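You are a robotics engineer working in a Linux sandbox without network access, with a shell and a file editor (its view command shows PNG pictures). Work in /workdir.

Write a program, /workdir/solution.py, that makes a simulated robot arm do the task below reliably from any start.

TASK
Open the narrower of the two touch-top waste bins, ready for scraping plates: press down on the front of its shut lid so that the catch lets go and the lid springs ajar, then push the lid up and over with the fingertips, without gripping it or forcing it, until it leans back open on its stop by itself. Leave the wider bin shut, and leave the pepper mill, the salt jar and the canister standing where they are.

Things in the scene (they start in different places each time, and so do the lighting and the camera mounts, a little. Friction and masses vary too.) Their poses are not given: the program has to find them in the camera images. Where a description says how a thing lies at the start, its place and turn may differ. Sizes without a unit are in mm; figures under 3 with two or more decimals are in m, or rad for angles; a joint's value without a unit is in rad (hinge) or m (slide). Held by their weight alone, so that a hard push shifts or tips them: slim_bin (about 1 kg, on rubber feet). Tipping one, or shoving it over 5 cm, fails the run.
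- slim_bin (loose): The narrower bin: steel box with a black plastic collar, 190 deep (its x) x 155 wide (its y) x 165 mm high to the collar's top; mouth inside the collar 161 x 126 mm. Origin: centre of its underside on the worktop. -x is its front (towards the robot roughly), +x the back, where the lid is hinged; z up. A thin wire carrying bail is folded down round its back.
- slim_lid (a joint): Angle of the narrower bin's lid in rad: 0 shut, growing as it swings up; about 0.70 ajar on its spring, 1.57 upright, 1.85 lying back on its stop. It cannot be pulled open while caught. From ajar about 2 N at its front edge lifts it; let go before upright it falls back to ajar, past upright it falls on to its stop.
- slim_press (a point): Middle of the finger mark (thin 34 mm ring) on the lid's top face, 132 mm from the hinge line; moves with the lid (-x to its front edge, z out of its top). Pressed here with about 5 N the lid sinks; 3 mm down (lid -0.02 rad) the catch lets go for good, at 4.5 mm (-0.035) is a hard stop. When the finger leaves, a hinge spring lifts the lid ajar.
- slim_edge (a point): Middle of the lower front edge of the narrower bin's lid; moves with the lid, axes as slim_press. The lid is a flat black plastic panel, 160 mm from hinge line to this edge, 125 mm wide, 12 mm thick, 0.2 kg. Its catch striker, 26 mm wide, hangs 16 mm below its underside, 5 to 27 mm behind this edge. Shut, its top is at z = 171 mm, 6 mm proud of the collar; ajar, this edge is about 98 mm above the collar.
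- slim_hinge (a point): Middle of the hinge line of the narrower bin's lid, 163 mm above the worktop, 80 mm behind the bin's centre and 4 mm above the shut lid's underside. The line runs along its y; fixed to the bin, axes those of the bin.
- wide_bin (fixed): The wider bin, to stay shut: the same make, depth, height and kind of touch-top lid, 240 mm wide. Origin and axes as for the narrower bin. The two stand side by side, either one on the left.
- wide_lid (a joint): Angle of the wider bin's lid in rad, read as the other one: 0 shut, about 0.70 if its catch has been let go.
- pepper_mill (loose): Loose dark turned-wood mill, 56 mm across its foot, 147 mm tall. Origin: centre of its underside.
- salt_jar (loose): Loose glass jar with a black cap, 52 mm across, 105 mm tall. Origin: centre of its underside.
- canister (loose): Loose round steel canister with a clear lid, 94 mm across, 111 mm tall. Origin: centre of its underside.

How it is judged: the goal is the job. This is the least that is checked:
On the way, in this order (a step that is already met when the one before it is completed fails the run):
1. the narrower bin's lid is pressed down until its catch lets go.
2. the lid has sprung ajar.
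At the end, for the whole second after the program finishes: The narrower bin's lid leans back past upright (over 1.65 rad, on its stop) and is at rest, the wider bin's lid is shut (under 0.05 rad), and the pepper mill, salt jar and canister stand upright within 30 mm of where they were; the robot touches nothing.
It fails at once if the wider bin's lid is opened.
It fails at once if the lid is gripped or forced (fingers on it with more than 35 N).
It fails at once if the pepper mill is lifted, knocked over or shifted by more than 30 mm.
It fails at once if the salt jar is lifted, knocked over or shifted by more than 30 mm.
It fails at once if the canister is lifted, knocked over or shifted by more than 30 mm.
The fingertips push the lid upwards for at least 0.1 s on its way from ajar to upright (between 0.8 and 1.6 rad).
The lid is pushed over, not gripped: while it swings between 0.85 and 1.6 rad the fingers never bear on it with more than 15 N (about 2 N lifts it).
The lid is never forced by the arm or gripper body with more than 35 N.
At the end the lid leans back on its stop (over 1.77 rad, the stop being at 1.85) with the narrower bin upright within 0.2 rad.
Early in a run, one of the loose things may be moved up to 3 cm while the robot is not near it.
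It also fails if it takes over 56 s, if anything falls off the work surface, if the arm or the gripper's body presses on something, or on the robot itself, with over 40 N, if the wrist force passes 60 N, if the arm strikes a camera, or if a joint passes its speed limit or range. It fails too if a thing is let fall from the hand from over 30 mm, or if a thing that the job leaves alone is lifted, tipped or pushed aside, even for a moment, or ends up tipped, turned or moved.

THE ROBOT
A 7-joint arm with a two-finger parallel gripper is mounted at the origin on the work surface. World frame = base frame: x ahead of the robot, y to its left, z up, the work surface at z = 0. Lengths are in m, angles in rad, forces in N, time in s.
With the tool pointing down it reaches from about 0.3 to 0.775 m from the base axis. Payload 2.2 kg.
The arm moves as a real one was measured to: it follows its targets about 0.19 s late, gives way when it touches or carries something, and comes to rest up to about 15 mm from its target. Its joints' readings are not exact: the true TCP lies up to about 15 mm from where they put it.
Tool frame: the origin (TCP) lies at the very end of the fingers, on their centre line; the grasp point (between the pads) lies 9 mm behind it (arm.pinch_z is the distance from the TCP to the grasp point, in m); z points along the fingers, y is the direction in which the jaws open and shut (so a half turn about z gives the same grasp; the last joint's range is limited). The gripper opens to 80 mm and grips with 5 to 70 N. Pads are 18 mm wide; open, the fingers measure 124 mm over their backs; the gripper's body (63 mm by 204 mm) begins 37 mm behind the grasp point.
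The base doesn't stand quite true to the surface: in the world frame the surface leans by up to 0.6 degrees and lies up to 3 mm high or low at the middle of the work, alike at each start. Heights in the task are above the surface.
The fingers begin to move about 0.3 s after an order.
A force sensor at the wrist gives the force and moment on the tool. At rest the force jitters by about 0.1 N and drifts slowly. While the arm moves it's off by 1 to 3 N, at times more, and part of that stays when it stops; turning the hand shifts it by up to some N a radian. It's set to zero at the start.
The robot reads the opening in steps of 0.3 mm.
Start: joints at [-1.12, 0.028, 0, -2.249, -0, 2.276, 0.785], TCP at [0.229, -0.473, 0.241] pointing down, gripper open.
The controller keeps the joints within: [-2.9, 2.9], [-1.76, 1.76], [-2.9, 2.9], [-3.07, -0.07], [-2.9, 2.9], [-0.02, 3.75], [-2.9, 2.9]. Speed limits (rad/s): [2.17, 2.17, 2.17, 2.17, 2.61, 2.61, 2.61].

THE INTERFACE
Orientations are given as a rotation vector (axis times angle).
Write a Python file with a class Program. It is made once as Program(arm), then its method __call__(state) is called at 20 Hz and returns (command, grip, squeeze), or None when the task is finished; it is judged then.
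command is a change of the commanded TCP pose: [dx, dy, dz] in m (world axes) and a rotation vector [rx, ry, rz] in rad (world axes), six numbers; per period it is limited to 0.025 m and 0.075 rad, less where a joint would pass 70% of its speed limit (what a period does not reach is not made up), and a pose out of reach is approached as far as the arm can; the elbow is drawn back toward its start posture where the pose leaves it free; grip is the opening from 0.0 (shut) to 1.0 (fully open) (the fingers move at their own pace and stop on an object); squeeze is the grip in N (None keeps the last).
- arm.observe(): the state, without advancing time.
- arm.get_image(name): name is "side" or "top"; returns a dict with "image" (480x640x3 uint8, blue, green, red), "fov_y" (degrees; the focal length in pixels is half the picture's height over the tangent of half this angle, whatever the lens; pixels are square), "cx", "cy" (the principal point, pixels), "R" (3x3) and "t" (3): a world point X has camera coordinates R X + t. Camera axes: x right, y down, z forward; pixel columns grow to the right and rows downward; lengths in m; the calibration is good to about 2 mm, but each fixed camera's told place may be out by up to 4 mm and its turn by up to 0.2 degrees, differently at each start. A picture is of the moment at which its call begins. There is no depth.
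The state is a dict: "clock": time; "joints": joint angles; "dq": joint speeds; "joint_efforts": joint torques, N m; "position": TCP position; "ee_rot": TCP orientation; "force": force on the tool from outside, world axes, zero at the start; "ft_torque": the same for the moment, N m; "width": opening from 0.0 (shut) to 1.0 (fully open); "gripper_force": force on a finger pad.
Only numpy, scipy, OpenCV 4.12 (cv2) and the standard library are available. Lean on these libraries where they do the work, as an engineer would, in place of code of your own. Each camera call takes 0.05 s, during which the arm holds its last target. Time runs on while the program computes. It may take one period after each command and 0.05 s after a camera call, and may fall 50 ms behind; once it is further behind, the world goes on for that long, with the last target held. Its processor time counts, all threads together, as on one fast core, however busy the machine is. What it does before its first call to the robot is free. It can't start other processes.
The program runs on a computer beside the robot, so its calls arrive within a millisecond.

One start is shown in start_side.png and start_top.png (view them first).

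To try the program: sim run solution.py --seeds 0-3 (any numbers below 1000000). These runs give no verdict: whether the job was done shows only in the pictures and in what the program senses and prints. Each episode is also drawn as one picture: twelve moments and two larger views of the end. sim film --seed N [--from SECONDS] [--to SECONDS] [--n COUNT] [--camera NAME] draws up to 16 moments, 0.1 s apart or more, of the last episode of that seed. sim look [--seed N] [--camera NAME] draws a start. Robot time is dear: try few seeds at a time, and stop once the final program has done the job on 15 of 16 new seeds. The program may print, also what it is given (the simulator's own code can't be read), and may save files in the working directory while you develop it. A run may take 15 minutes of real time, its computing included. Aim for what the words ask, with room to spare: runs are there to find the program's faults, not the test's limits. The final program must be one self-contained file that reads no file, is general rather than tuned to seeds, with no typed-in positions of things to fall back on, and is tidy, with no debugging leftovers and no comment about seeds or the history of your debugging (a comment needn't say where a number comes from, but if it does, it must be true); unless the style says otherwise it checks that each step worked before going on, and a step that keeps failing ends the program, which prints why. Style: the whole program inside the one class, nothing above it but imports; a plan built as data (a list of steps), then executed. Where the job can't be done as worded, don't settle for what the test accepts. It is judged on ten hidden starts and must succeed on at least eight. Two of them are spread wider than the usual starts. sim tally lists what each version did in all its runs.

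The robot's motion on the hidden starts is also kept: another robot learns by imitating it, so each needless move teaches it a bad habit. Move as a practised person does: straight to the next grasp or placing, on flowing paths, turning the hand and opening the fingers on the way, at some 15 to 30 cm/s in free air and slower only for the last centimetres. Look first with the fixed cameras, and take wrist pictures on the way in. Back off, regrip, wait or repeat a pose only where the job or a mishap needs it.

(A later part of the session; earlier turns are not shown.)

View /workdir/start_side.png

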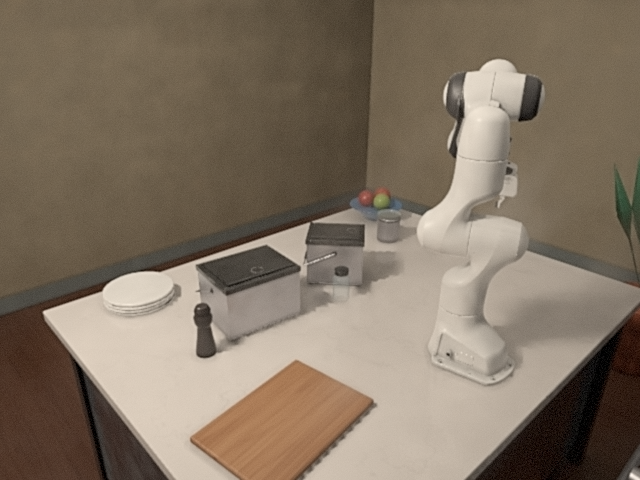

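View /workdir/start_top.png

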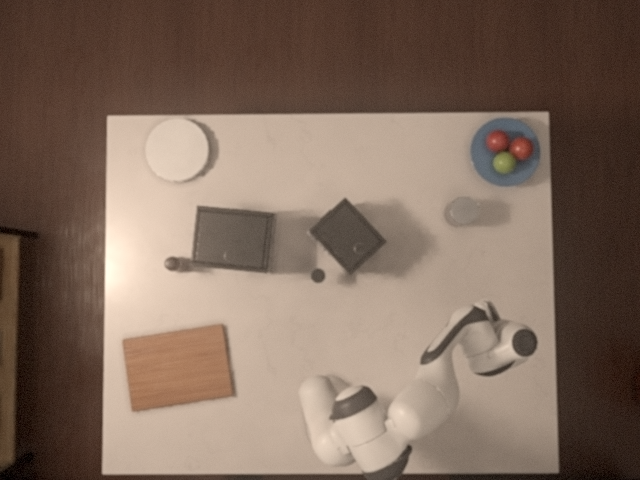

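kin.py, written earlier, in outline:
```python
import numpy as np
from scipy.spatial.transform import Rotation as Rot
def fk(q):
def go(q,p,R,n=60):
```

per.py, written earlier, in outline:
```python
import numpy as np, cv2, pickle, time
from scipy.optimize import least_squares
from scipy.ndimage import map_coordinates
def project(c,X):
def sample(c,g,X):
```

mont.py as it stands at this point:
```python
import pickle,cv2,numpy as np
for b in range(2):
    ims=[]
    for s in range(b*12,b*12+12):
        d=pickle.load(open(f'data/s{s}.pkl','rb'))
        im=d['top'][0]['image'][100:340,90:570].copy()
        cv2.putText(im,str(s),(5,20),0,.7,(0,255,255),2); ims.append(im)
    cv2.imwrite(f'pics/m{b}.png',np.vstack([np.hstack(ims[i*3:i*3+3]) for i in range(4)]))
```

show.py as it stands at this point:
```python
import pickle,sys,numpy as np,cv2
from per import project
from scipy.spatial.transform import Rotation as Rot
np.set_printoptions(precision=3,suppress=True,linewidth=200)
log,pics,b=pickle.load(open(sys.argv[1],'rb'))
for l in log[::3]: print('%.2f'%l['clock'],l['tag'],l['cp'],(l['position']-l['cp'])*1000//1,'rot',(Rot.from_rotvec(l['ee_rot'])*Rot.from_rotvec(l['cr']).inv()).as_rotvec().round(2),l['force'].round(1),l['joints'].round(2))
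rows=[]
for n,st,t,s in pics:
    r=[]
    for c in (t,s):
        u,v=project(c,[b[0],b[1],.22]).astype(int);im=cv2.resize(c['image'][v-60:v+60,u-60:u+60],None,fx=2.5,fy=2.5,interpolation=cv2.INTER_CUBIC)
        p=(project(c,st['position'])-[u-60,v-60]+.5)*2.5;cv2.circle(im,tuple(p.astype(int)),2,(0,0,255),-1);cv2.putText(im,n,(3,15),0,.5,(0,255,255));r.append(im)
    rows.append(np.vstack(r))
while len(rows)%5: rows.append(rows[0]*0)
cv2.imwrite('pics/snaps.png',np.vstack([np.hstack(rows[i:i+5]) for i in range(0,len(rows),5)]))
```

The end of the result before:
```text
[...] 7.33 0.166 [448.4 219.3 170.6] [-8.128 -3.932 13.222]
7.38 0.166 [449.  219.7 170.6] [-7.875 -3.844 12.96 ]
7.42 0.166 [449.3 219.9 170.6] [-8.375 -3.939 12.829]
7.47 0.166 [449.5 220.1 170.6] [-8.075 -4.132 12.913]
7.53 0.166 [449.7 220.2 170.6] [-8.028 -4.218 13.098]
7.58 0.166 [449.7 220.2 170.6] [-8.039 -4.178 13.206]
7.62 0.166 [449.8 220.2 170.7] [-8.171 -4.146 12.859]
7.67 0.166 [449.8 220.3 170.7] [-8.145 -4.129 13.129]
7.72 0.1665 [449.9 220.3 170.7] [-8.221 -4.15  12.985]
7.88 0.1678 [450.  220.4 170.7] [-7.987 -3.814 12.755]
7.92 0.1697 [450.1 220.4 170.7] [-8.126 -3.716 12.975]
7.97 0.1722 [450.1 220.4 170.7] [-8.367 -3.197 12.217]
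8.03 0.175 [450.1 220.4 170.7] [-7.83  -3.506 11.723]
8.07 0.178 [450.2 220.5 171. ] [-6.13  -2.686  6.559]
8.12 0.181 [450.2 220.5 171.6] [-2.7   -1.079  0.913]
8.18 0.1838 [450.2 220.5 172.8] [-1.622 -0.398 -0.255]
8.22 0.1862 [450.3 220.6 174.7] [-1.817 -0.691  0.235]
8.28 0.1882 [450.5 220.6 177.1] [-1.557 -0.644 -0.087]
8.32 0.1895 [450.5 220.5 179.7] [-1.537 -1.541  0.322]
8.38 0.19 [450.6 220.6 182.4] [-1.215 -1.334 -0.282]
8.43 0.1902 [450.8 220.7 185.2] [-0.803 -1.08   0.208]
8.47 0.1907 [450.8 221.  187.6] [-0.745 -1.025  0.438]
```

```bash
cd /workdir; cat > ctl.py <<'E'
import pickle,numpy as np
from kin import *
np.set_printoptions(precision=2,suppress=True,linewidth=200)
def follow(path,k=.025,lam=1e-4,q=None):
    q=q0.copy() if q is None else q;Q=[]
    for p,r in path:
        for it in range(2):
            T,J=fk(q);e=np.r_[p-T[:3,3],(r*Rot.from_matrix(T[:3,:3]).inv()).as_rotvec()]
            Ji=J.T@np.linalg.inv(J@J.T+lam*np.eye(6));z=np.zeros(7);z[2]=-q[2]*k*(it==0)
            q=q+Ji@e+(np.eye(7)-Ji@J)@z
        Q.append(q)
    return np.array(Q)
def seg(a,b,n,polar=False):
    dr=(b[1]*a[1].inv()).as_rotvec();o=[]
    for i in range(1,n+1):
        u=i/n;u=u*u*(3-2*u);p=a[0]+u*(b[0]-a[0])
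        if polar:
            f=lambda p:np.array([np.hypot(*p[:2]),np.arctan2(p[1],p[0])]);r,t=f(a[0])+u*(f(b[0])-f(a[0]));p[:2]=r*np.cos(t),r*np.sin(t)
        o.append((p,Rot.from_rotvec((u**polar if polar else u)*dr)*a[1]))
    return o
if __name__=='__main__':
    log,pics,b=pickle.load(open('logs/e0.pkl','rb'))
    Q=follow([(l['cp'],Rot.from_rotvec(l['cr'])) for l in log])
    for i in range(10,len(Q)-4,20): print(Q[i],log[i+4]['joints'])
    S=(np.array([.229,-.473,.242]),ori(-1.12,0))
    for name,a1,a2,a3,share in [('al.5',.5,.5,.5,1),('.3-.6',.3,.5,.7,1),('.3-.7',.3,.7,.7,1),('planar',.35,.7,.7,0)]:
      res=[]
      for x in(.43,.5,.63):
       for y in (-.3,-.1,.1,.3):
        for yaw in(-.7,-.35,0,.35,.7):
          P=lambda a,z:np.array([x+a*np.cos(yaw),y+a*np.sin(yaw),z])
          def O(a,p):
              az=np.arctan2(p[1],p[0]);az+=share*(yaw-az)
              return Rot.from_rotvec(a*np.array([np.sin(az),-np.cos(az),0]))*ori(yaw,0)
          W=[(P(-.052,.2),a1,60),(P(-.052,.17),a1,25),(P(-.11,.2),a1,20),(P(-.04,.245),a2,15),(P(.01,.285),a3,15),(P(.09,.3),a3,20)]
          path=[];c=S
          for i,(p,a,n) in enumerate(W):
              d=(p,O(a,p));path+=seg(c,d,n,i==0);c=d
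          Q=follow(path);dq=abs(np.diff(Q,axis=0))
          res.append([x,y,yaw,Q[:,3].min(),Q[:,5].max(),abs(Q[:,6]).max(),abs(Q[:,4]).max(),abs(Q[:,2]).max(),dq.max()*20,dq[60:].sum()])
      res=np.array(res);print(name,'q4 q6 q7 q5 q3 speed travel');print(' med',np.median(res,0)[3:],'90%',np.percentile(abs(res),90,0)[3:],'max',abs(res).max(0)[3:])
      print(res[(res[:,3]<-3)|(res[:,5]>2.7)|(res[:,8]>1.7)])
E
python3 ctl.py
```

```text
[-1.09 -0.08  0.03 -2.39  0.03  2.34  0.77] [-1.09 -0.02  0.03 -2.33  0.    2.31  0.79]
[-0.72 -0.53  0.22 -2.9   0.26  2.58  0.78] [-0.74 -0.46  0.21 -2.84  0.22  2.55  0.78]
[-0.36 -0.44  0.74 -2.87  0.26  2.89  1.22] [-0.37 -0.49  0.74 -2.89  0.34  2.85  1.14]
[-0.73 -0.29  1.25 -2.65 -0.16  2.96  1.6 ] [-0.72 -0.31  1.25 -2.66 -0.08  2.94  1.54]
[-0.69 -0.25  1.19 -2.65 -0.31  2.95  1.71] [-0.72 -0.27  1.23 -2.65 -0.23  2.94  1.65]
[-0.89 -0.2   1.35 -2.63 -0.55  2.99  1.91] [-0.88 -0.24  1.36 -2.65 -0.4   2.98  1.79]
[-1.17 -0.21  1.62 -2.63 -0.63  3.04  2.  ] [-1.12 -0.24  1.6  -2.65 -0.42  3.04  1.82]
[-1.23 -0.24  1.69 -2.63 -0.58  3.07  1.96] [-1.2  -0.24  1.68 -2.64 -0.39  3.07  1.8 ]
[-0.35 -0.31  0.93 -2.78 -0.42  2.97  1.89] [-0.44 -0.31  1.05 -2.78 -0.26  3.    1.77]
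[-0.27 -0.26  0.8  -2.74 -0.53  2.92  1.94] [-0.39 -0.32  0.96 -2.77 -0.31  2.98  1.78]
[-0.15 -0.16  0.59 -2.55 -0.54  2.81  1.83] [-0.35 -0.19  0.79 -2.57 -0.44  2.85  1.76]
[-0.02 -0.11  0.43 -2.42 -0.5   2.72  1.72] [-0.18 -0.13  0.59 -2.45 -0.44  2.75  1.7 ]
[ 0.06 -0.01  0.32 -2.27 -0.5   2.66  1.67] [-0.05 -0.02  0.42 -2.29 -0.48  2.69  1.67]
[ 0.12  0.06  0.24 -2.19 -0.5   2.65  1.64] [ 0.07  0.05  0.28 -2.21 -0.49  2.68  1.65]
[ 0.22 -0.21  0.22 -2.4  -0.4   2.58  1.63] [ 0.2  -0.17  0.23 -2.36 -0.43  2.6   1.65]
al.5 q4 q6 q7 q5 q3 speed travel
 med [-2.61  2.91  1.2   0.9   0.39  0.9   3.9 ] 90% [3.04 3.23 2.56 1.26 0.89 1.33 5.99] max [3.22 3.31 2.93 1.69 1.44 2.79 9.37]
[[ 0.43 -0.3  -0.7  -2.95  3.27  1.36  0.55  1.33  2.79  8.76]
 [ 0.43 -0.1  -0.7  -3.11  3.15  1.81  0.42  0.88  0.87  4.68]
 [ 0.43 -0.1  -0.35 -3.22  3.31  0.92  0.28  0.39  0.6   3.56]
 [ 0.43 -0.1   0.   -3.14  3.22  0.79  1.41  0.46  1.15  7.98]
 [ 0.43  0.1  -0.35 -3.06  3.08  1.9   0.44  0.98  0.81  4.53]
 [ 0.43  0.1   0.   -3.2   3.28  1.07  0.36  0.7   0.58  4.33]
 [ 0.43  0.1   0.35 -3.15  3.26  0.82  1.69  0.42  2.02  9.37]
 [ 0.43  0.1   0.7  -3.03  2.9   0.91  1.33  0.3   0.8   4.4 ]
 [ 0.43  0.3  -0.7  -2.45  2.61  2.93  0.82  0.72  1.33  2.5 ]
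 [ 0.43  0.3  -0.35 -2.55  2.73  2.71  0.96  0.81  1.21  3.23]
 [ 0.5  -0.1  -0.35 -3.    3.27  1.25  0.28  1.14  1.61  5.98]
 [ 0.5   0.3  -0.7  -2.35  2.59  2.85  0.85  0.56  1.31  2.26]]
.3-.6 q4 q6 q7 q5 q3 speed travel
 med [-2.58  2.84  1.15  0.89  0.38  0.69  3.74] 90% [2.98 3.17 2.45 1.05 0.63 0.94 4.84] max [3.1  3.2  2.78 1.14 0.74 1.13 5.98]
[[ 0.43 -0.1  -0.7  -3.02  3.02  1.85  0.72  0.57  0.56  4.56]
 [ 0.43 -0.1  -0.35 -3.1   3.19  0.98  0.21  0.38  0.51  3.5 ]
 [ 0.43 -0.1   0.   -3.07  3.14  0.79  0.7   0.23  0.62  3.97]
 [ 0.43  0.1   0.   -3.08  3.16  1.19  0.28  0.59  0.52  4.19]
 [ 0.43  0.1   0.35 -3.09  3.18  0.79  0.6   0.37  0.57  3.78]
 [ 0.43  0.3  -0.7  -2.4   2.51  2.78  0.88  0.67  1.04  2.63]
 [ 0.5   0.3  -0.7  -2.29  2.49  2.71  0.89  0.54  1.03  2.39]]
.3-.7 q4 q6 q7 q5 q3 speed travel
 med [-2.58  2.87  1.21  1.03  0.42  1.43  4.88] 90% [2.98 3.33 2.6  1.29 0.72 3.16 7.66] max [3.1  3.37 2.92 1.5  1.02 4.28 9.34]
[[ 0.43 -0.3  -0.35 -2.82  3.15  0.84  1.48  0.51  2.8   7.66]
 [ 0.43 -0.1  -0.7  -3.02  3.11  1.84  0.68  0.7   1.11  5.29]
 [ 0.43 -0.1  -0.35 -3.1   3.32  0.96  0.21  0.4   1.1   3.83]
 [ 0.43 -0.1   0.   -3.08  3.28  0.79  0.68  0.43  1.52  5.12]
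 [ 0.43  0.1   0.   -3.09  3.28  1.15  0.28  0.62  1.04  4.59]
 [ 0.43  0.1   0.35 -3.09  3.33  0.79  0.62  0.37  1.4   5.03]
 [ 0.43  0.3  -0.7  -2.4   2.51  2.92  0.88  0.67  1.04  3.03]
 [ 0.43  0.3  -0.35 -2.54  2.6   2.73  1.    0.72  1.15  3.68]
 [ 0.43  0.3   0.35 -2.84  3.29  1.78  0.91  1.02  1.81  7.67]
 [ 0.43  0.3   0.7  -2.85  3.37  0.79  0.92  0.7   4.28  9.34]
 [ 0.5  -0.3  -0.7  -2.67  3.14  2.3   1.5   0.29  3.9   7.16]
 [ 0.5  -0.3  -0.35 -2.66  3.1   0.79  1.48  0.21  3.15  6.66]
 [ 0.5  -0.3   0.   -2.55  2.78  0.93  1.27  0.21  1.7   4.29]
 [ 0.5  -0.1  -0.7  -2.8   2.96  2.41  1.15  0.61  1.77  6.07]
 [ 0.5  -0.1   0.   -2.88  3.33  0.79  1.02  0.77  3.23  7.91]
 [ 0.5   0.1   0.35 -2.88  3.36  0.79  0.96  0.72  3.52  8.21]
 [ 0.5   0.3  -0.7  -2.29  2.49  2.85  0.91  0.54  1.03  2.81]
 [ 0.5   0.3   0.   -2.56  2.78  2.49  1.26  0.59  1.81  4.79]
 [ 0.5   0.3   0.35 -2.66  3.12  2.31  1.48  0.6   3.88  7.9 ]
 [ 0.5   0.3   0.7  -2.66  3.13  0.79  1.5   0.6   3.2   7.79]
 [ 0.63 -0.1  -0.35 -2.48  3.09  2.14  1.29  0.3   2.59  6.34]
 [ 0.63 -0.1   0.   -2.49  3.17  0.79  1.16  0.48  2.57  7.11]
 [ 0.63  0.1   0.   -2.49  3.12  2.09  1.28  0.4   2.74  6.71]
 [ 0.63  0.1   0.35 -2.48  3.14  0.79  1.18  0.51  2.45  7.11]]
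planar q4 q6 q7 q5 q3 speed travel
 med [-2.72  3.34  0.82  0.28  0.38  0.99  4.09] 90% [3.08 3.37 1.86 0.45 0.6  2.29 6.16] max [3.13 3.37 2.6  0.59 0.72 5.47 7.76]
[[ 0.43 -0.1  -0.7  -3.08  3.35  1.15  0.4   0.35  0.98  3.99]
 [ 0.43 -0.1  -0.35 -3.13  3.34  0.79  0.34  0.28  1.    3.81]
 [ 0.43 -0.1   0.   -3.13  3.34  0.79  0.27  0.22  0.98  3.44]
 [ 0.43 -0.1   0.35 -3.08  3.35  0.78  0.22  0.18  0.92  3.15]
 [ 0.43 -0.1   0.7  -3.04  3.36  0.78  0.21  0.17  0.87  3.07]
 [ 0.43  0.1  -0.7  -3.01  3.36  1.6   0.57  0.56  1.12  4.73]
 [ 0.43  0.1  -0.35 -3.06  3.36  1.2   0.56  0.51  1.01  4.66]
 [ 0.43  0.1   0.   -3.11  3.35  0.8   0.52  0.44  1.04  4.58]
 [ 0.43  0.1   0.35 -3.13  3.35  0.79  0.45  0.38  1.02  4.23]
 [ 0.43  0.1   0.7  -3.09  3.35  0.78  0.37  0.32  0.96  3.73]
 [ 0.43  0.3  -0.7  -2.74  3.35  2.29  0.27  0.7   2.27  5.22]
 [ 0.43  0.3  -0.35 -2.77  3.36  1.86  0.37  0.72  2.05  6.09]
 [ 0.43  0.3   0.   -2.81  3.36  1.42  0.44  0.7   1.81  6.74]
 [ 0.5  -0.3  -0.35 -2.7   3.33  0.79  0.15  0.2   1.76  4.39]
 [ 0.5  -0.3   0.   -2.65  3.33  0.79  0.27  0.28  3.08  5.02]
 [ 0.5  -0.3   0.35 -2.6   3.32  0.78  0.29  0.39  2.47  4.83]
 [ 0.5   0.3  -0.7  -2.54  3.3   2.6   0.59  0.54  3.24  7.07]
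 [ 0.5   0.3  -0.35 -2.61  3.32  2.04  0.37  0.57  5.47  5.15]
 [ 0.5   0.3   0.   -2.65  3.33  1.52  0.19  0.6   2.12  4.63]
 [ 0.5   0.3   0.35 -2.7   3.33  1.12  0.34  0.6   4.1   6.72]
 [ 0.5   0.3   0.7  -2.7   3.33  0.79  0.44  0.59  5.08  7.76]]
```

```bash
cd /workdir; cat > solution.py <<'E'
import cv2
import numpy as np
from scipy.interpolate import CubicSpline, PchipInterpolator
from scipy.ndimage import map_coordinates
from scipy.spatial.transform import Rotation


class Program:
    """Opens the narrower touch-top bin: press the lid, let it spring, push it over.

    Hand poses are (x, y, z, turn, tilt) in the narrow bin's frame: x to its back,
    z up, turn about z, and tilt of the fingers from straight down towards the back.
    """

    # The bins (m, rad).
    DEPTH, SLIM_WIDTH, WIDE_WIDTH, COLLAR_Z = 0.190, 0.155, 0.240, 0.165
    HINGE_X, HINGE_Z = 0.080, 0.163
    LID_LENGTH, LID_WIDTH, LID_TOP, LID_UNDERSIDE = 0.160, 0.125, 0.008, -0.004
    MARK_RADIUS, PRESS_TRAVEL = 0.132, 0.0045
    AJAR, ON_STOP = 0.70, 1.85

    # The arm and hand (m, rad, s).
    PERIOD, LAG, ACCELERATION = 0.05, 0.22, 0.6
    METRES_PER_RADIAN = 0.28
    HALF_PAD = 0.009
    MAX_CLOCKWISE_TURN = 1.15   # from the arm's heading; keeps the last joint in range

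    # The job (m, rad, s, N).
    FREE_SPEED, PUSH_SPEED, MEET_SPEED, PRESS_SPEED = 0.28, 0.14, 0.07, 0.025
    PRESS_TILT, MEET_TILT, PUSH_TILT = 0.30, 0.50, 0.65
    HEIGHT_DOUBT = 0.020
    TOUCH_FORCE, PRESS_FORCE, MAX_FORCE = 3.0, 8.5, 16.0
    PUSH_RADIUS, PUSH_TO = 0.140, 1.72
    SHUT, STRADDLE = 0.0, 0.85  # openings: as one finger, and either side of the striker
    MAX_TRIES, TIME_LIMIT = 3, 48.0

    def __init__(self, arm):
        self.arm = arm
        # Each step: its name, what it does (returning a fault or None), where a retry starts.
        self.plan = [
            ("find", self.find_bin, "find"),
            ("reach", self.reach_mark, "find"),
            ("press", self.press_lid, "reach"),
            ("release", self.let_lid_spring, "reach"),
            ("push", self.push_lid_over, "release"),
        ]
        self.faults = {name: 0 for name, _, _ in self.plan}
        self.state = None
        self.grip = 1.0
        self.bin = None             # latest sighting: x, y, yaw
        self.frame = None           # the frame the hand moves in, easing towards self.bin
        self.pose = None            # hand target in that frame
        self.height_error = 0.0     # read height less true height, found by touch
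        self.trim = np.zeros(6)     # added to the target to make up for the arm's give
        self.sent = None            # position and orientation commanded so far
        self.targets = []           # recent (time, position, orientation)
        self.commands = self.execute()

    def __call__(self, state):
        self.state = state
        command = next(self.commands, None)
        return None if command is None else (command, self.grip, 10.0)

    def execute(self):
        names = [name for name, _, _ in self.plan]
        index = 0
        while index < len(self.plan):
            name, step, retry_from = self.plan[index]
            fault = yield from step()
            if fault is None:
                index += 1
                continue
            self.faults[name] += 1
            print(f"Step '{name}' failed: {fault}.")
            if self.faults[name] >= self.MAX_TRIES or self.state["clock"] > self.TIME_LIMIT:
                print(f"Giving up: step '{name}' keeps failing.")
                return
            index = names.index(retry_from)
        print("The narrower bin's lid is open on its stop.")

    # ---- Steps

    def find_bin(self):
        """Tell the two bins apart in the top picture and locate the narrower one."""
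        picture = self.look("top")
        area, yaws = ((0.25, 0.90), (-0.55, 0.55)), np.arange(-1.2, 1.21, 0.08)
        wide, wide_fit = self.match_collar(picture, self.WIDE_WIDTH, area, yaws, 0.005)
        slim, slim_fit = self.match_collar(picture, self.SLIM_WIDTH, area, yaws, 0.005, avoid=wide)
        self.fits = (wide_fit, slim_fit)
        if min(wide_fit, slim_fit) < 0.3:
            yield np.zeros(6)
            return "the two bins are not both in sight"
        self.bin = slim
        self.track_bin(picture, self.DEPTH)
        self.frame = self.bin.copy()
        position, orientation = self.state["position"], Rotation.from_rotvec(self.state["ee_rot"])
        self.sent = self.sent or (position, orientation)
        yaw, pitch, _ = orientation.as_euler("ZYX")
        self.pose = np.r_[self.to_bin(position), yaw - self.bin[2], -pitch]
        return None

    def reach_mark(self):
        """Swing round the base to just above the finger mark, watching the bin on the way."""
        self.grip = self.SHUT
        lid_z = self.HINGE_Z + self.LID_TOP + self.HALF_PAD * np.sin(self.PRESS_TILT)
        hover = self.hand(self.HINGE_X - self.MARK_RADIUS, lid_z + self.HEIGHT_DOUBT, self.PRESS_TILT)
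        ends = [self.to_world(pose[:3]) for pose in (self.pose, hover)]
        (r0, a0), (r1, a1) = [(np.hypot(x, y), np.arctan2(y, x)) for x, y, _ in ends]
        length = np.linalg.norm(ends[1] - ends[0])
        path = []
        for u in np.linspace(0, 1, 25)[1:]:
            along = 1 - (1 - u) ** 2
            pose = self.pose + along * (hover - self.pose)
            r, a = r0 + along * (r1 - r0), a0 + along * (a1 - a0)
            pose[:2] = self.to_bin([r * np.cos(a), r * np.sin(a), 0])[:2]
            glide = min(1, (1 - u) * np.sqrt(length / 0.15))
            pose[2] = hover[2] + (self.pose[2] - hover[2]) * np.sin(glide * np.pi / 2)
            path.append((pose, self.FREE_SPEED))
        path[-1] = (hover, self.PRESS_SPEED)
        look_at, seen = [0.01, 0.16], True
        for command in self.follow(path):
            yield command
            if look_at and np.linalg.norm(self.pose[:3] - hover[:3]) < look_at[-1]:
                look_at.pop()
                seen = self.track_bin(self.look("top"), self.DEPTH / 2)
        return None if seen else "the bin is no longer where it was"

    def press_lid(self):
        """Go down gently until the lid has sunk through its catch to the hard stop."""
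        while np.linalg.norm(self.frame[:2] - self.bin[:2]) > 0.005:
            yield self.move_to(self.pose)
        lowest = self.pose[2] - 2 * self.HEIGHT_DOUBT - 0.015
        rest_force, touch_z = self.state["force"][2], self.state["position"][2]
        while self.pose[2] > lowest:
            yield self.move_to(self.pose - [0, 0, self.PRESS_SPEED * self.PERIOD, 0, 0], touching=True)
            force, z = self.state["force"][2] - rest_force, self.state["position"][2]
            if force < self.TOUCH_FORCE:
                touch_z = z
            if force > self.PRESS_FORCE and touch_z - z > 0.8 * self.PRESS_TRAVEL:
                stop_z = self.HINGE_Z + self.LID_TOP - self.PRESS_TRAVEL
                error = z - stop_z - self.HALF_PAD * np.sin(self.PRESS_TILT)
                self.pose[2] -= error - self.height_error
                self.height_error = error
                return None
            if force > self.MAX_FORCE:
                break
        yield from self.follow([(self.pose + [0, 0, 0.04, 0, 0], 0)], self.MEET_SPEED)
        return "the lid was not felt to sink under the fingers"

    def let_lid_spring(self):
        """Draw the fingers off the lid's front edge, opening them, and see that it rises."""
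        self.grip = self.STRADDLE
        clear = self.hand(-0.105, 0.225, self.PRESS_TILT)
        if self.pose[2] < clear[2]:
            via = self.hand(self.pose[0] - 0.008, 0.195, self.PRESS_TILT)
        else:
            via = self.hand(-0.060, 0.315, self.MEET_TILT)
        yield from self.follow([(via, self.PUSH_SPEED), (clear, 0)])
        yield from self.arrive()
        top, side = self.look("top"), self.look("side")
        self.track_bin(top, self.DEPTH / 2)
        return None

    def push_lid_over(self):
        """Carry the lid's edge round its hinge past upright, draw back, and see that it stays."""
        last = self.PUSH_TO + 0.08 * self.faults["push"]
        radius = self.PUSH_RADIUS - 0.005 * self.faults["push"]
        angles = np.linspace(self.AJAR, last, 7)
        tilts = np.interp(angles, [self.AJAR, 1.1], [self.MEET_TILT, self.PUSH_TILT])
        speeds = [self.MEET_SPEED] + [self.PUSH_SPEED] * 5 + [0]
        path = []
        for angle, tilt, speed in zip(angles, tilts, speeds):
            x, _, z = self.lid_point(angle, radius, 0, self.LID_UNDERSIDE)
            path.append((self.hand(x - self.HALF_PAD * np.cos(tilt),
                                   z - self.HALF_PAD * np.sin(tilt), tilt), speed))
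        yield from self.follow(path)
        yield from self.arrive()
        self.look("top"), self.look("side")
        yield from self.follow([(self.pose + [-0.06, 0, 0.03, 0, 0], 0)])
        yield from self.arrive()
        top, side = self.look("top"), self.look("side")
        return None

    # ---- Geometry

    def to_world(self, points, frame=None):
        x, y, yaw = self.bin if frame is None else frame
        return np.asarray(points) @ Rotation.from_euler("z", yaw).as_matrix().T + [x, y, 0]

    def to_bin(self, point):
        x, y, yaw = self.bin
        return Rotation.from_euler("z", -yaw).apply(np.asarray(point) - [x, y, 0])

    def lid_point(self, angle, radius, across, above):
        """Bin-frame points of the lid, given from its hinge line."""
        cos, sin = np.cos(angle), np.sin(angle)
        return np.stack(np.broadcast_arrays(self.HINGE_X - radius * cos + above * sin, across,
                                            self.HINGE_Z + radius * sin + above * cos), axis=-1)

    def hand(self, x, z, tilt):
        """A pose on the bin's middle plane, as square to the bin as the wrist allows."""
        heading = np.arctan2(self.bin[1], self.bin[0])
        return np.array([x, 0, z, max(0, heading - self.MAX_CLOCKWISE_TURN - self.bin[2]), tilt])

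    # ---- Motion

    def follow(self, path, start_speed=0.0):
        """Flow through a list of (pose, greatest speed there)."""
        poses = np.array([self.pose] + [pose for pose, _ in path])
        scale = [1, 1, 1, self.METRES_PER_RADIAN, self.METRES_PER_RADIAN]
        steps = np.diff(poses, axis=0) * scale
        lengths = np.maximum(np.linalg.norm(steps[:, :3], axis=1), np.linalg.norm(steps[:, 3:], axis=1))
        knots = np.r_[0, np.cumsum(lengths + 1e-6)]
        limits = np.array([start_speed] + [speed for _, speed in path])
        along = np.linspace(0, knots[-1], 300)
        reachable = np.sqrt(limits ** 2 + 2 * self.ACCELERATION * abs(along[:, None] - knots))
        speed = reachable.min(axis=1).clip(max=self.FREE_SPEED)
        times = np.r_[0, np.cumsum(2 * np.diff(along) / (speed[1:] + speed[:-1]))]
        ticks = np.linspace(0, times[-1], int(times[-1] / self.PERIOD) + 2)[1:]
        for pose in PchipInterpolator(knots, poses)(np.interp(ticks, times, along)):
            yield self.move_to(pose)

    def arrive(self):
        """Let the lagging arm catch up with its target."""
        for _ in range(12):
            if np.linalg.norm(self.targets[-1][1] - self.state["position"]) < 0.005:
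                return
            yield self.move_to(self.pose)

    def move_to(self, pose, touching=False):
        """The command that takes the hand's target to a pose in this period."""
        self.pose = np.array(pose)
        self.frame += np.clip(0.25 * (self.bin - self.frame), [-0.004, -0.004, -0.02], [0.004, 0.004, 0.02])
        position = self.to_world(self.pose[:3], self.frame) + [0, 0, self.height_error]
        orientation = Rotation.from_euler("ZYX", [self.frame[2] + self.pose[3], -self.pose[4], np.pi])
        self.targets = self.targets[-9:] + [(self.state["clock"], position, orientation)]
        if not touching:
            self.update_trim()
        position = position + self.trim[:3]
        orientation = Rotation.from_rotvec(self.trim[3:]) * orientation
        command = np.r_[position - self.sent[0], (orientation * self.sent[1].inv()).as_rotvec()]
        command /= max(1, np.linalg.norm(command[:3]) / 0.024, np.linalg.norm(command[3:]) / 0.072)
        self.sent = (self.sent[0] + command[:3], Rotation.from_rotvec(command[3:]) * self.sent[1])
        return command

    def update_trim(self):
        """In slow, free motion, work off what the arm misses of its target of a moment ago."""
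        due = self.state["clock"] - self.LAG
        _, position, orientation = min(self.targets, key=lambda target: abs(target[0] - due))
        if np.linalg.norm(self.targets[-1][1] - position) > 0.035 or self.state["force"][2] > self.TOUCH_FORCE:
            return
        turn = (orientation * Rotation.from_rotvec(self.state["ee_rot"]).inv()).as_rotvec()
        self.trim += 0.05 * np.r_[position - self.state["position"], turn]

    # ---- Vision

    def look(self, camera):
        """A picture, with the logarithm of its brightness added."""
        picture = self.arm.get_image(camera)
        grey = cv2.cvtColor(picture["image"], cv2.COLOR_BGR2GRAY)
        return dict(picture, shade=np.log(grey.astype(np.float32) + 5))

    @staticmethod
    def shade_at(picture, points):
        """Log brightness of a picture where world points fall in it."""
        x, y, z = np.moveaxis(points @ picture["R"].T + picture["t"], -1, 0)
        focal = picture["shade"].shape[0] / 2 / np.tan(np.radians(picture["fov_y"]) / 2)
        pixels = [focal * y / z + picture["cy"], focal * x / z + picture["cx"]]
        return map_coordinates(picture["shade"], pixels, order=1, mode="nearest")

    def match_collar(self, picture, width, area, yaws, cell, depth=DEPTH, avoid=None):
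        """Best (x, y, yaw) in an area for a bin's dark outline, and how well it fits (0 to 1).

        Only the rearmost `depth` of the outline counts, as the hand may hide the front.
        """
        blur = 1.5 * cell
        half = int((np.hypot(self.DEPTH, width) / 2 + 2 * blur) / cell)
        xs, ys = [np.arange(low - half * cell, high + half * cell, cell) for low, high in area]
        x, y = np.meshgrid(xs, ys, indexing="ij")
        shade = self.shade_at(picture, np.stack([x, y, np.full_like(x, self.COLLAR_Z)], axis=-1))
        dark = np.clip((np.percentile(shade, 75) - shade - 0.25) / 0.6, 0, 1).astype(np.float32)
        x, y = x[half:-half, half:-half], y[half:-half, half:-half]
        u, v = np.mgrid[-half:half + 1, -half:half + 1] * cell
        best, best_fit = None, -np.inf
        for yaw in yaws:
            back, across = u * np.cos(yaw) + v * np.sin(yaw), v * np.cos(yaw) - u * np.sin(yaw)
            outside = np.maximum(abs(back) - self.DEPTH / 2, abs(across) - width / 2) / blur
            kernel = -outside * np.exp(-outside ** 2 / 2) * (back > self.DEPTH / 2 - depth - 3 * blur)
            kernel /= np.where(kernel > 0, kernel[kernel > 0].sum(), -kernel[kernel < 0].sum())
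            fit = cv2.matchTemplate(dark, kernel.astype(np.float32), cv2.TM_CCORR)
            if avoid is not None:
                fit[np.hypot(x - avoid[0], y - avoid[1]) < self.SLIM_WIDTH] = -1
            peak = np.unravel_index(fit.argmax(), fit.shape)
            if fit[peak] > best_fit:
                best, best_fit = np.array([x[peak], y[peak], yaw]), fit[peak]
        return best, best_fit

    def track_bin(self, picture, depth):
        """Refine the narrow bin's place near its last sighting; False if it is not there."""
        x, y, yaw = self.bin
        area = ((x - 0.04, x + 0.04), (y - 0.04, y + 0.04))
        place, fit = self.match_collar(picture, self.SLIM_WIDTH, area, yaw + np.arange(-4, 5) * 0.025, 0.002, depth)
        self.fit = fit
        if fit > 0.3:
            self.bin = place
        return fit > 0.3
E
cat > wrap.py <<'E'
import sys
src=open('solution.py').read()
src+='''

_P=Program
import pickle,time
class Program(_P):
    def __init__(s,arm):
        super().__init__(arm); s.log=[]; s.pics=[]
    def look(s,c):
        p=super().look(c); s.pics.append((c,dict(s.state),{k:v for k,v in p.items() if k!='shade'},None if s.bin is None else s.bin.copy())); return p
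    def track_bin(s,*a):
        t=time.process_time();r=super().track_bin(*a); print('  track t=%.2f'%s.state['clock'],s.bin.round(3),r,'cpu %.3f'%(time.process_time()-t)); return r
    def __call__(s,st):
        r=super().__call__(st)
        if s.pose is not None: s.log.append(dict(st,pose=s.pose.copy(),trim=s.trim.copy(),tp=s.targets[-1][1] if s.targets else st['position'],bin=s.bin.copy(),cmd=None if r is None else r[0]))
        if r is None:
            Q=np.array([l['joints'] for l in s.log])
            print('  herr %.4f trim'%s.height_error,s.trim.round(3),'q4 %.2f q6 %.2f q7 %.2f q3 %.2f'%(Q[:,3].min(),Q[:,5].max(),abs(Q[:,6]).max(),abs(Q[:,2]).max()))
            pickle.dump((s.log,s.pics),open('/workdir/logs/last.pkl','wb'))
        return r
'''
if len(sys.argv)>1: src+=open(sys.argv[1]).read()
open('dbg.py','w').write(src)
E
cat > go.sh <<'E'
#!/bin/bash
python3 wrap.py $EXTRA
for s in "$@"; do sim run dbg.py --seeds $s | grep -v '^1 run\|printed:'; mv logs/last.pkl logs/${TAG:-r}$s.pkl; done
E
chmod +x go.sh
cat > off.py <<'E'
import pickle,time,numpy as np
from solution import Program
class A:
    def get_image(s,n): return d[n][0]
for s in range(24):
    d=pickle.load(open(f'data/s{s}.pkl','rb'));p=Program(A());p.state=d['state'];t=time.process_time();list(p.find_bin());t=time.process_time()-t
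    b=p.bin.copy();f=p.fit;t2=time.process_time();p.track_bin(p.look('top'),.095)
    print(s,b.round(3),np.round(p.fits,2),round(f,2),(p.bin-b).round(3),round(p.fit,2),round(t,3),round(time.process_time()-t2,3))
E
python3 off.py
```

```text
0 [ 0.502  0.217 -0.135] [0.8 0.8] 0.6 [-0.004  0.     0.025] 0.68 0.071 0.013
1 [ 0.545 -0.278  0.215] [0.77 0.86] 0.7 [0. 0. 0.] 0.79 0.068 0.014
2 [ 0.542  0.168 -0.16 ] [0.7 0.8] 0.61 [-0.004  0.002  0.   ] 0.7 0.063 0.013
3 [ 0.477 -0.157 -0.105] [0.78 0.81] 0.63 [-0.002  0.002  0.   ] 0.71 0.066 0.015
4 [ 0.535  0.18  -0.105] [0.86 0.83] 0.62 [-0.002  0.     0.025] 0.71 0.063 0.013
5 [ 0.525 -0.257 -0.4  ] [0.75 0.56] 0.52 [-0.002  0.002  0.   ] 0.68 0.066 0.014
6 [ 0.563  0.185 -0.185] [0.78 0.75] 0.53 [-0.004  0.     0.025] 0.61 0.063 0.013
7 [ 0.553 -0.06   0.105] [0.87 0.68] 0.59 [-0.002  0.     0.   ] 0.56 0.066 0.013
8 [0.538 0.233 0.185] [0.84 0.79] 0.63 [-0.002  0.     0.   ] 0.7 0.059 0.012
9 [ 0.49  -0.242  0.345] [0.76 0.7 ] 0.64 [-0.002  0.    -0.025] 0.73 0.061 0.013
10 [ 0.557  0.185 -0.29 ] [0.83 0.74] 0.51 [-0.006  0.     0.025] 0.57 0.058 0.012
11 [ 0.44   0.27  -0.105] [0.74 0.75] 0.55 [0. 0. 0.] 0.61 0.062 0.013
12 [ 0.492 -0.28  -0.16 ] [0.76 0.74] 0.63 [-0.002  0.     0.   ] 0.77 0.061 0.013
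13 [ 0.56  -0.14  -0.455] [0.68 0.84] 0.61 [ 0.     0.002 -0.025] 0.72 0.063 0.013
14 [ 0.502 -0.098  0.455] [0.69 0.69] 0.64 [-0.002  0.    -0.025] 0.7 0.06 0.012
15 [ 0.523  0.167 -0.56 ] [0.75 0.66] 0.46 [-0.002  0.     0.025] 0.54 0.062 0.013
16 [ 0.473 -0.167  0.025] [0.77 0.78] 0.69 [0.    0.    0.025] 0.78 0.058 0.012
17 [ 0.57   0.092 -0.295] [0.71 0.78] 0.54 [-0.004  0.     0.   ] 0.61 0.061 0.013
18 [ 0.575 -0.16  -0.16 ] [0.76 0.74] 0.61 [0. 0. 0.] 0.75 0.059 0.013
19 [ 0.555 -0.053 -0.185] [0.66 0.74] 0.57 [-0.002  0.     0.   ] 0.66 0.062 0.013
20 [ 0.482 -0.24  -0.265] [0.76 0.82] 0.61 [-0.002  0.     0.   ] 0.69 0.059 0.012
21 [ 0.627  0.173 -0.535] [0.76 0.68] 0.47 [-0.004  0.002  0.025] 0.51 0.063 0.013
22 [ 0.482 -0.103  0.425] [0.82 0.84] 0.65 [-0.004 -0.002  0.   ] 0.66 0.064 0.013
23 [ 0.588  0.24  -0.185] [0.85 0.75] 0.55 [-0.002  0.     0.025] 0.64 0.067 0.014
```

```bash
cd /workdir; ./go.sh 1 3 15 22; cat > snaps.py <<'E'
import pickle,sys,numpy as np,cv2
from per import project
rows=[]
for f in sys.argv[1:]:
  log,pics=pickle.load(open(f'logs/{f}.pkl','rb'));b=log[-1]['bin'];r=[]
  for n,st,c,_ in pics[2:]:
    u,v=project(c,[b[0],b[1],.22]).astype(int);im=cv2.resize(c['image'][v-55:v+55,u-55:u+55],None,fx=2.4,fy=2.4,interpolation=cv2.INTER_CUBIC)
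    p=(project(c,st['position'])-[u-55,v-55]+.5)*2.4;cv2.circle(im,tuple(p.astype(int)),2,(0,0,255),-1);cv2.putText(im,'%s %.1f'%(f,st['clock']),(3,15),0,.5,(0,255,255));r.append(im)
  rows.append(np.hstack(r))
w=max(r.shape[1] for r in rows)
cv2.imwrite('pics/snaps.png',np.vstack([np.pad(r,((0,0),(0,w-r.shape[1]),(0,0))) for r in rows]))
E
python3 snaps.py r1 r3 r15 r22
```

View /workdir/pics/snaps.png

```text
seed 1: ran (9.45 s)
  peaks (forces smoothed over 0.04 s; joint_speed as a share of its limit): {'wrist_N': 13.02, 'joint_speed': 0.34}
      track t=0.00 [ 0.545 -0.278  0.215] True cpu 0.012
      track t=1.05 [ 0.545 -0.278  0.215] True cpu 0.012
      track t=1.85 [ 0.545 -0.278  0.215] True cpu 0.016
      track t=4.70 [ 0.545 -0.278  0.215] True cpu 0.015
    The narrower bin's lid is open on its stop.
      herr 0.0029 trim [-0.007  0.002  0.001  0.002  0.005  0.003] q4 -2.38 q6 2.68 q7 0.79 q3 0.26
seed 1 drawn, picture: /workdir/pics/film_28_1.png
seed 3: ran (9.05 s)
  peaks (forces smoothed over 0.04 s; joint_speed as a share of its limit): {'wrist_N': 12.42, 'joint_speed': 0.31}
      track t=0.00 [ 0.477 -0.157 -0.105] True cpu 0.012
      track t=1.15 [ 0.475 -0.155 -0.105] True cpu 0.012
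      track t=1.90 [ 0.473 -0.155 -0.105] True cpu 0.016
      track t=4.60 [ 0.475 -0.155 -0.105] True cpu 0.012
    The narrower bin's lid is open on its stop.
      herr 0.0022 trim [-0.007  0.003  0.002  0.016  0.006 -0.004] q4 -2.89 q6 3.04 q7 0.79 q3 0.22
seed 3 drawn, picture: /workdir/pics/film_29_3.png
seed 15: ran (11.2 s)
  peaks (forces smoothed over 0.04 s; joint_speed as a share of its limit): {'wrist_N': 14.51, 'joint_speed': 0.29}
      track t=0.00 [ 0.523  0.167 -0.56 ] True cpu 0.012
      track t=2.55 [ 0.521  0.169 -0.56 ] True cpu 0.012
      track t=3.30 [ 0.521  0.167 -0.535] True cpu 0.012
      track t=6.15 [ 0.521  0.167 -0.535] True cpu 0.016
    The narrower bin's lid is open on its stop.
      herr 0.0010 trim [-0.007 -0.     0.003  0.003  0.004 -0.002] q4 -2.51 q6 2.62 q7 2.39 q3 0.52
seed 15 drawn, picture: /workdir/pics/film_30_15.png
seed 22: ran (9.45 s)
  peaks (forces smoothed over 0.04 s; joint_speed as a share of its limit): {'wrist_N': 15.91, 'joint_speed': 0.33}
      track t=0.00 [ 0.482 -0.103  0.425] True cpu 0.012
      track t=1.30 [ 0.478 -0.105  0.425] True cpu 0.012
      track t=2.05 [ 0.478 -0.105  0.45 ] True cpu 0.016
      track t=4.85 [ 0.478 -0.105  0.45 ] True cpu 0.016
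    The narrower bin's lid is open on its stop.
      herr 0.0020 trim [-0.007  0.002  0.002  0.011  0.004 -0.009] q4 -2.77 q6 2.76 q7 0.79 q3 0.18
seed 22 drawn, picture: /workdir/pics/film_31_22.png
```

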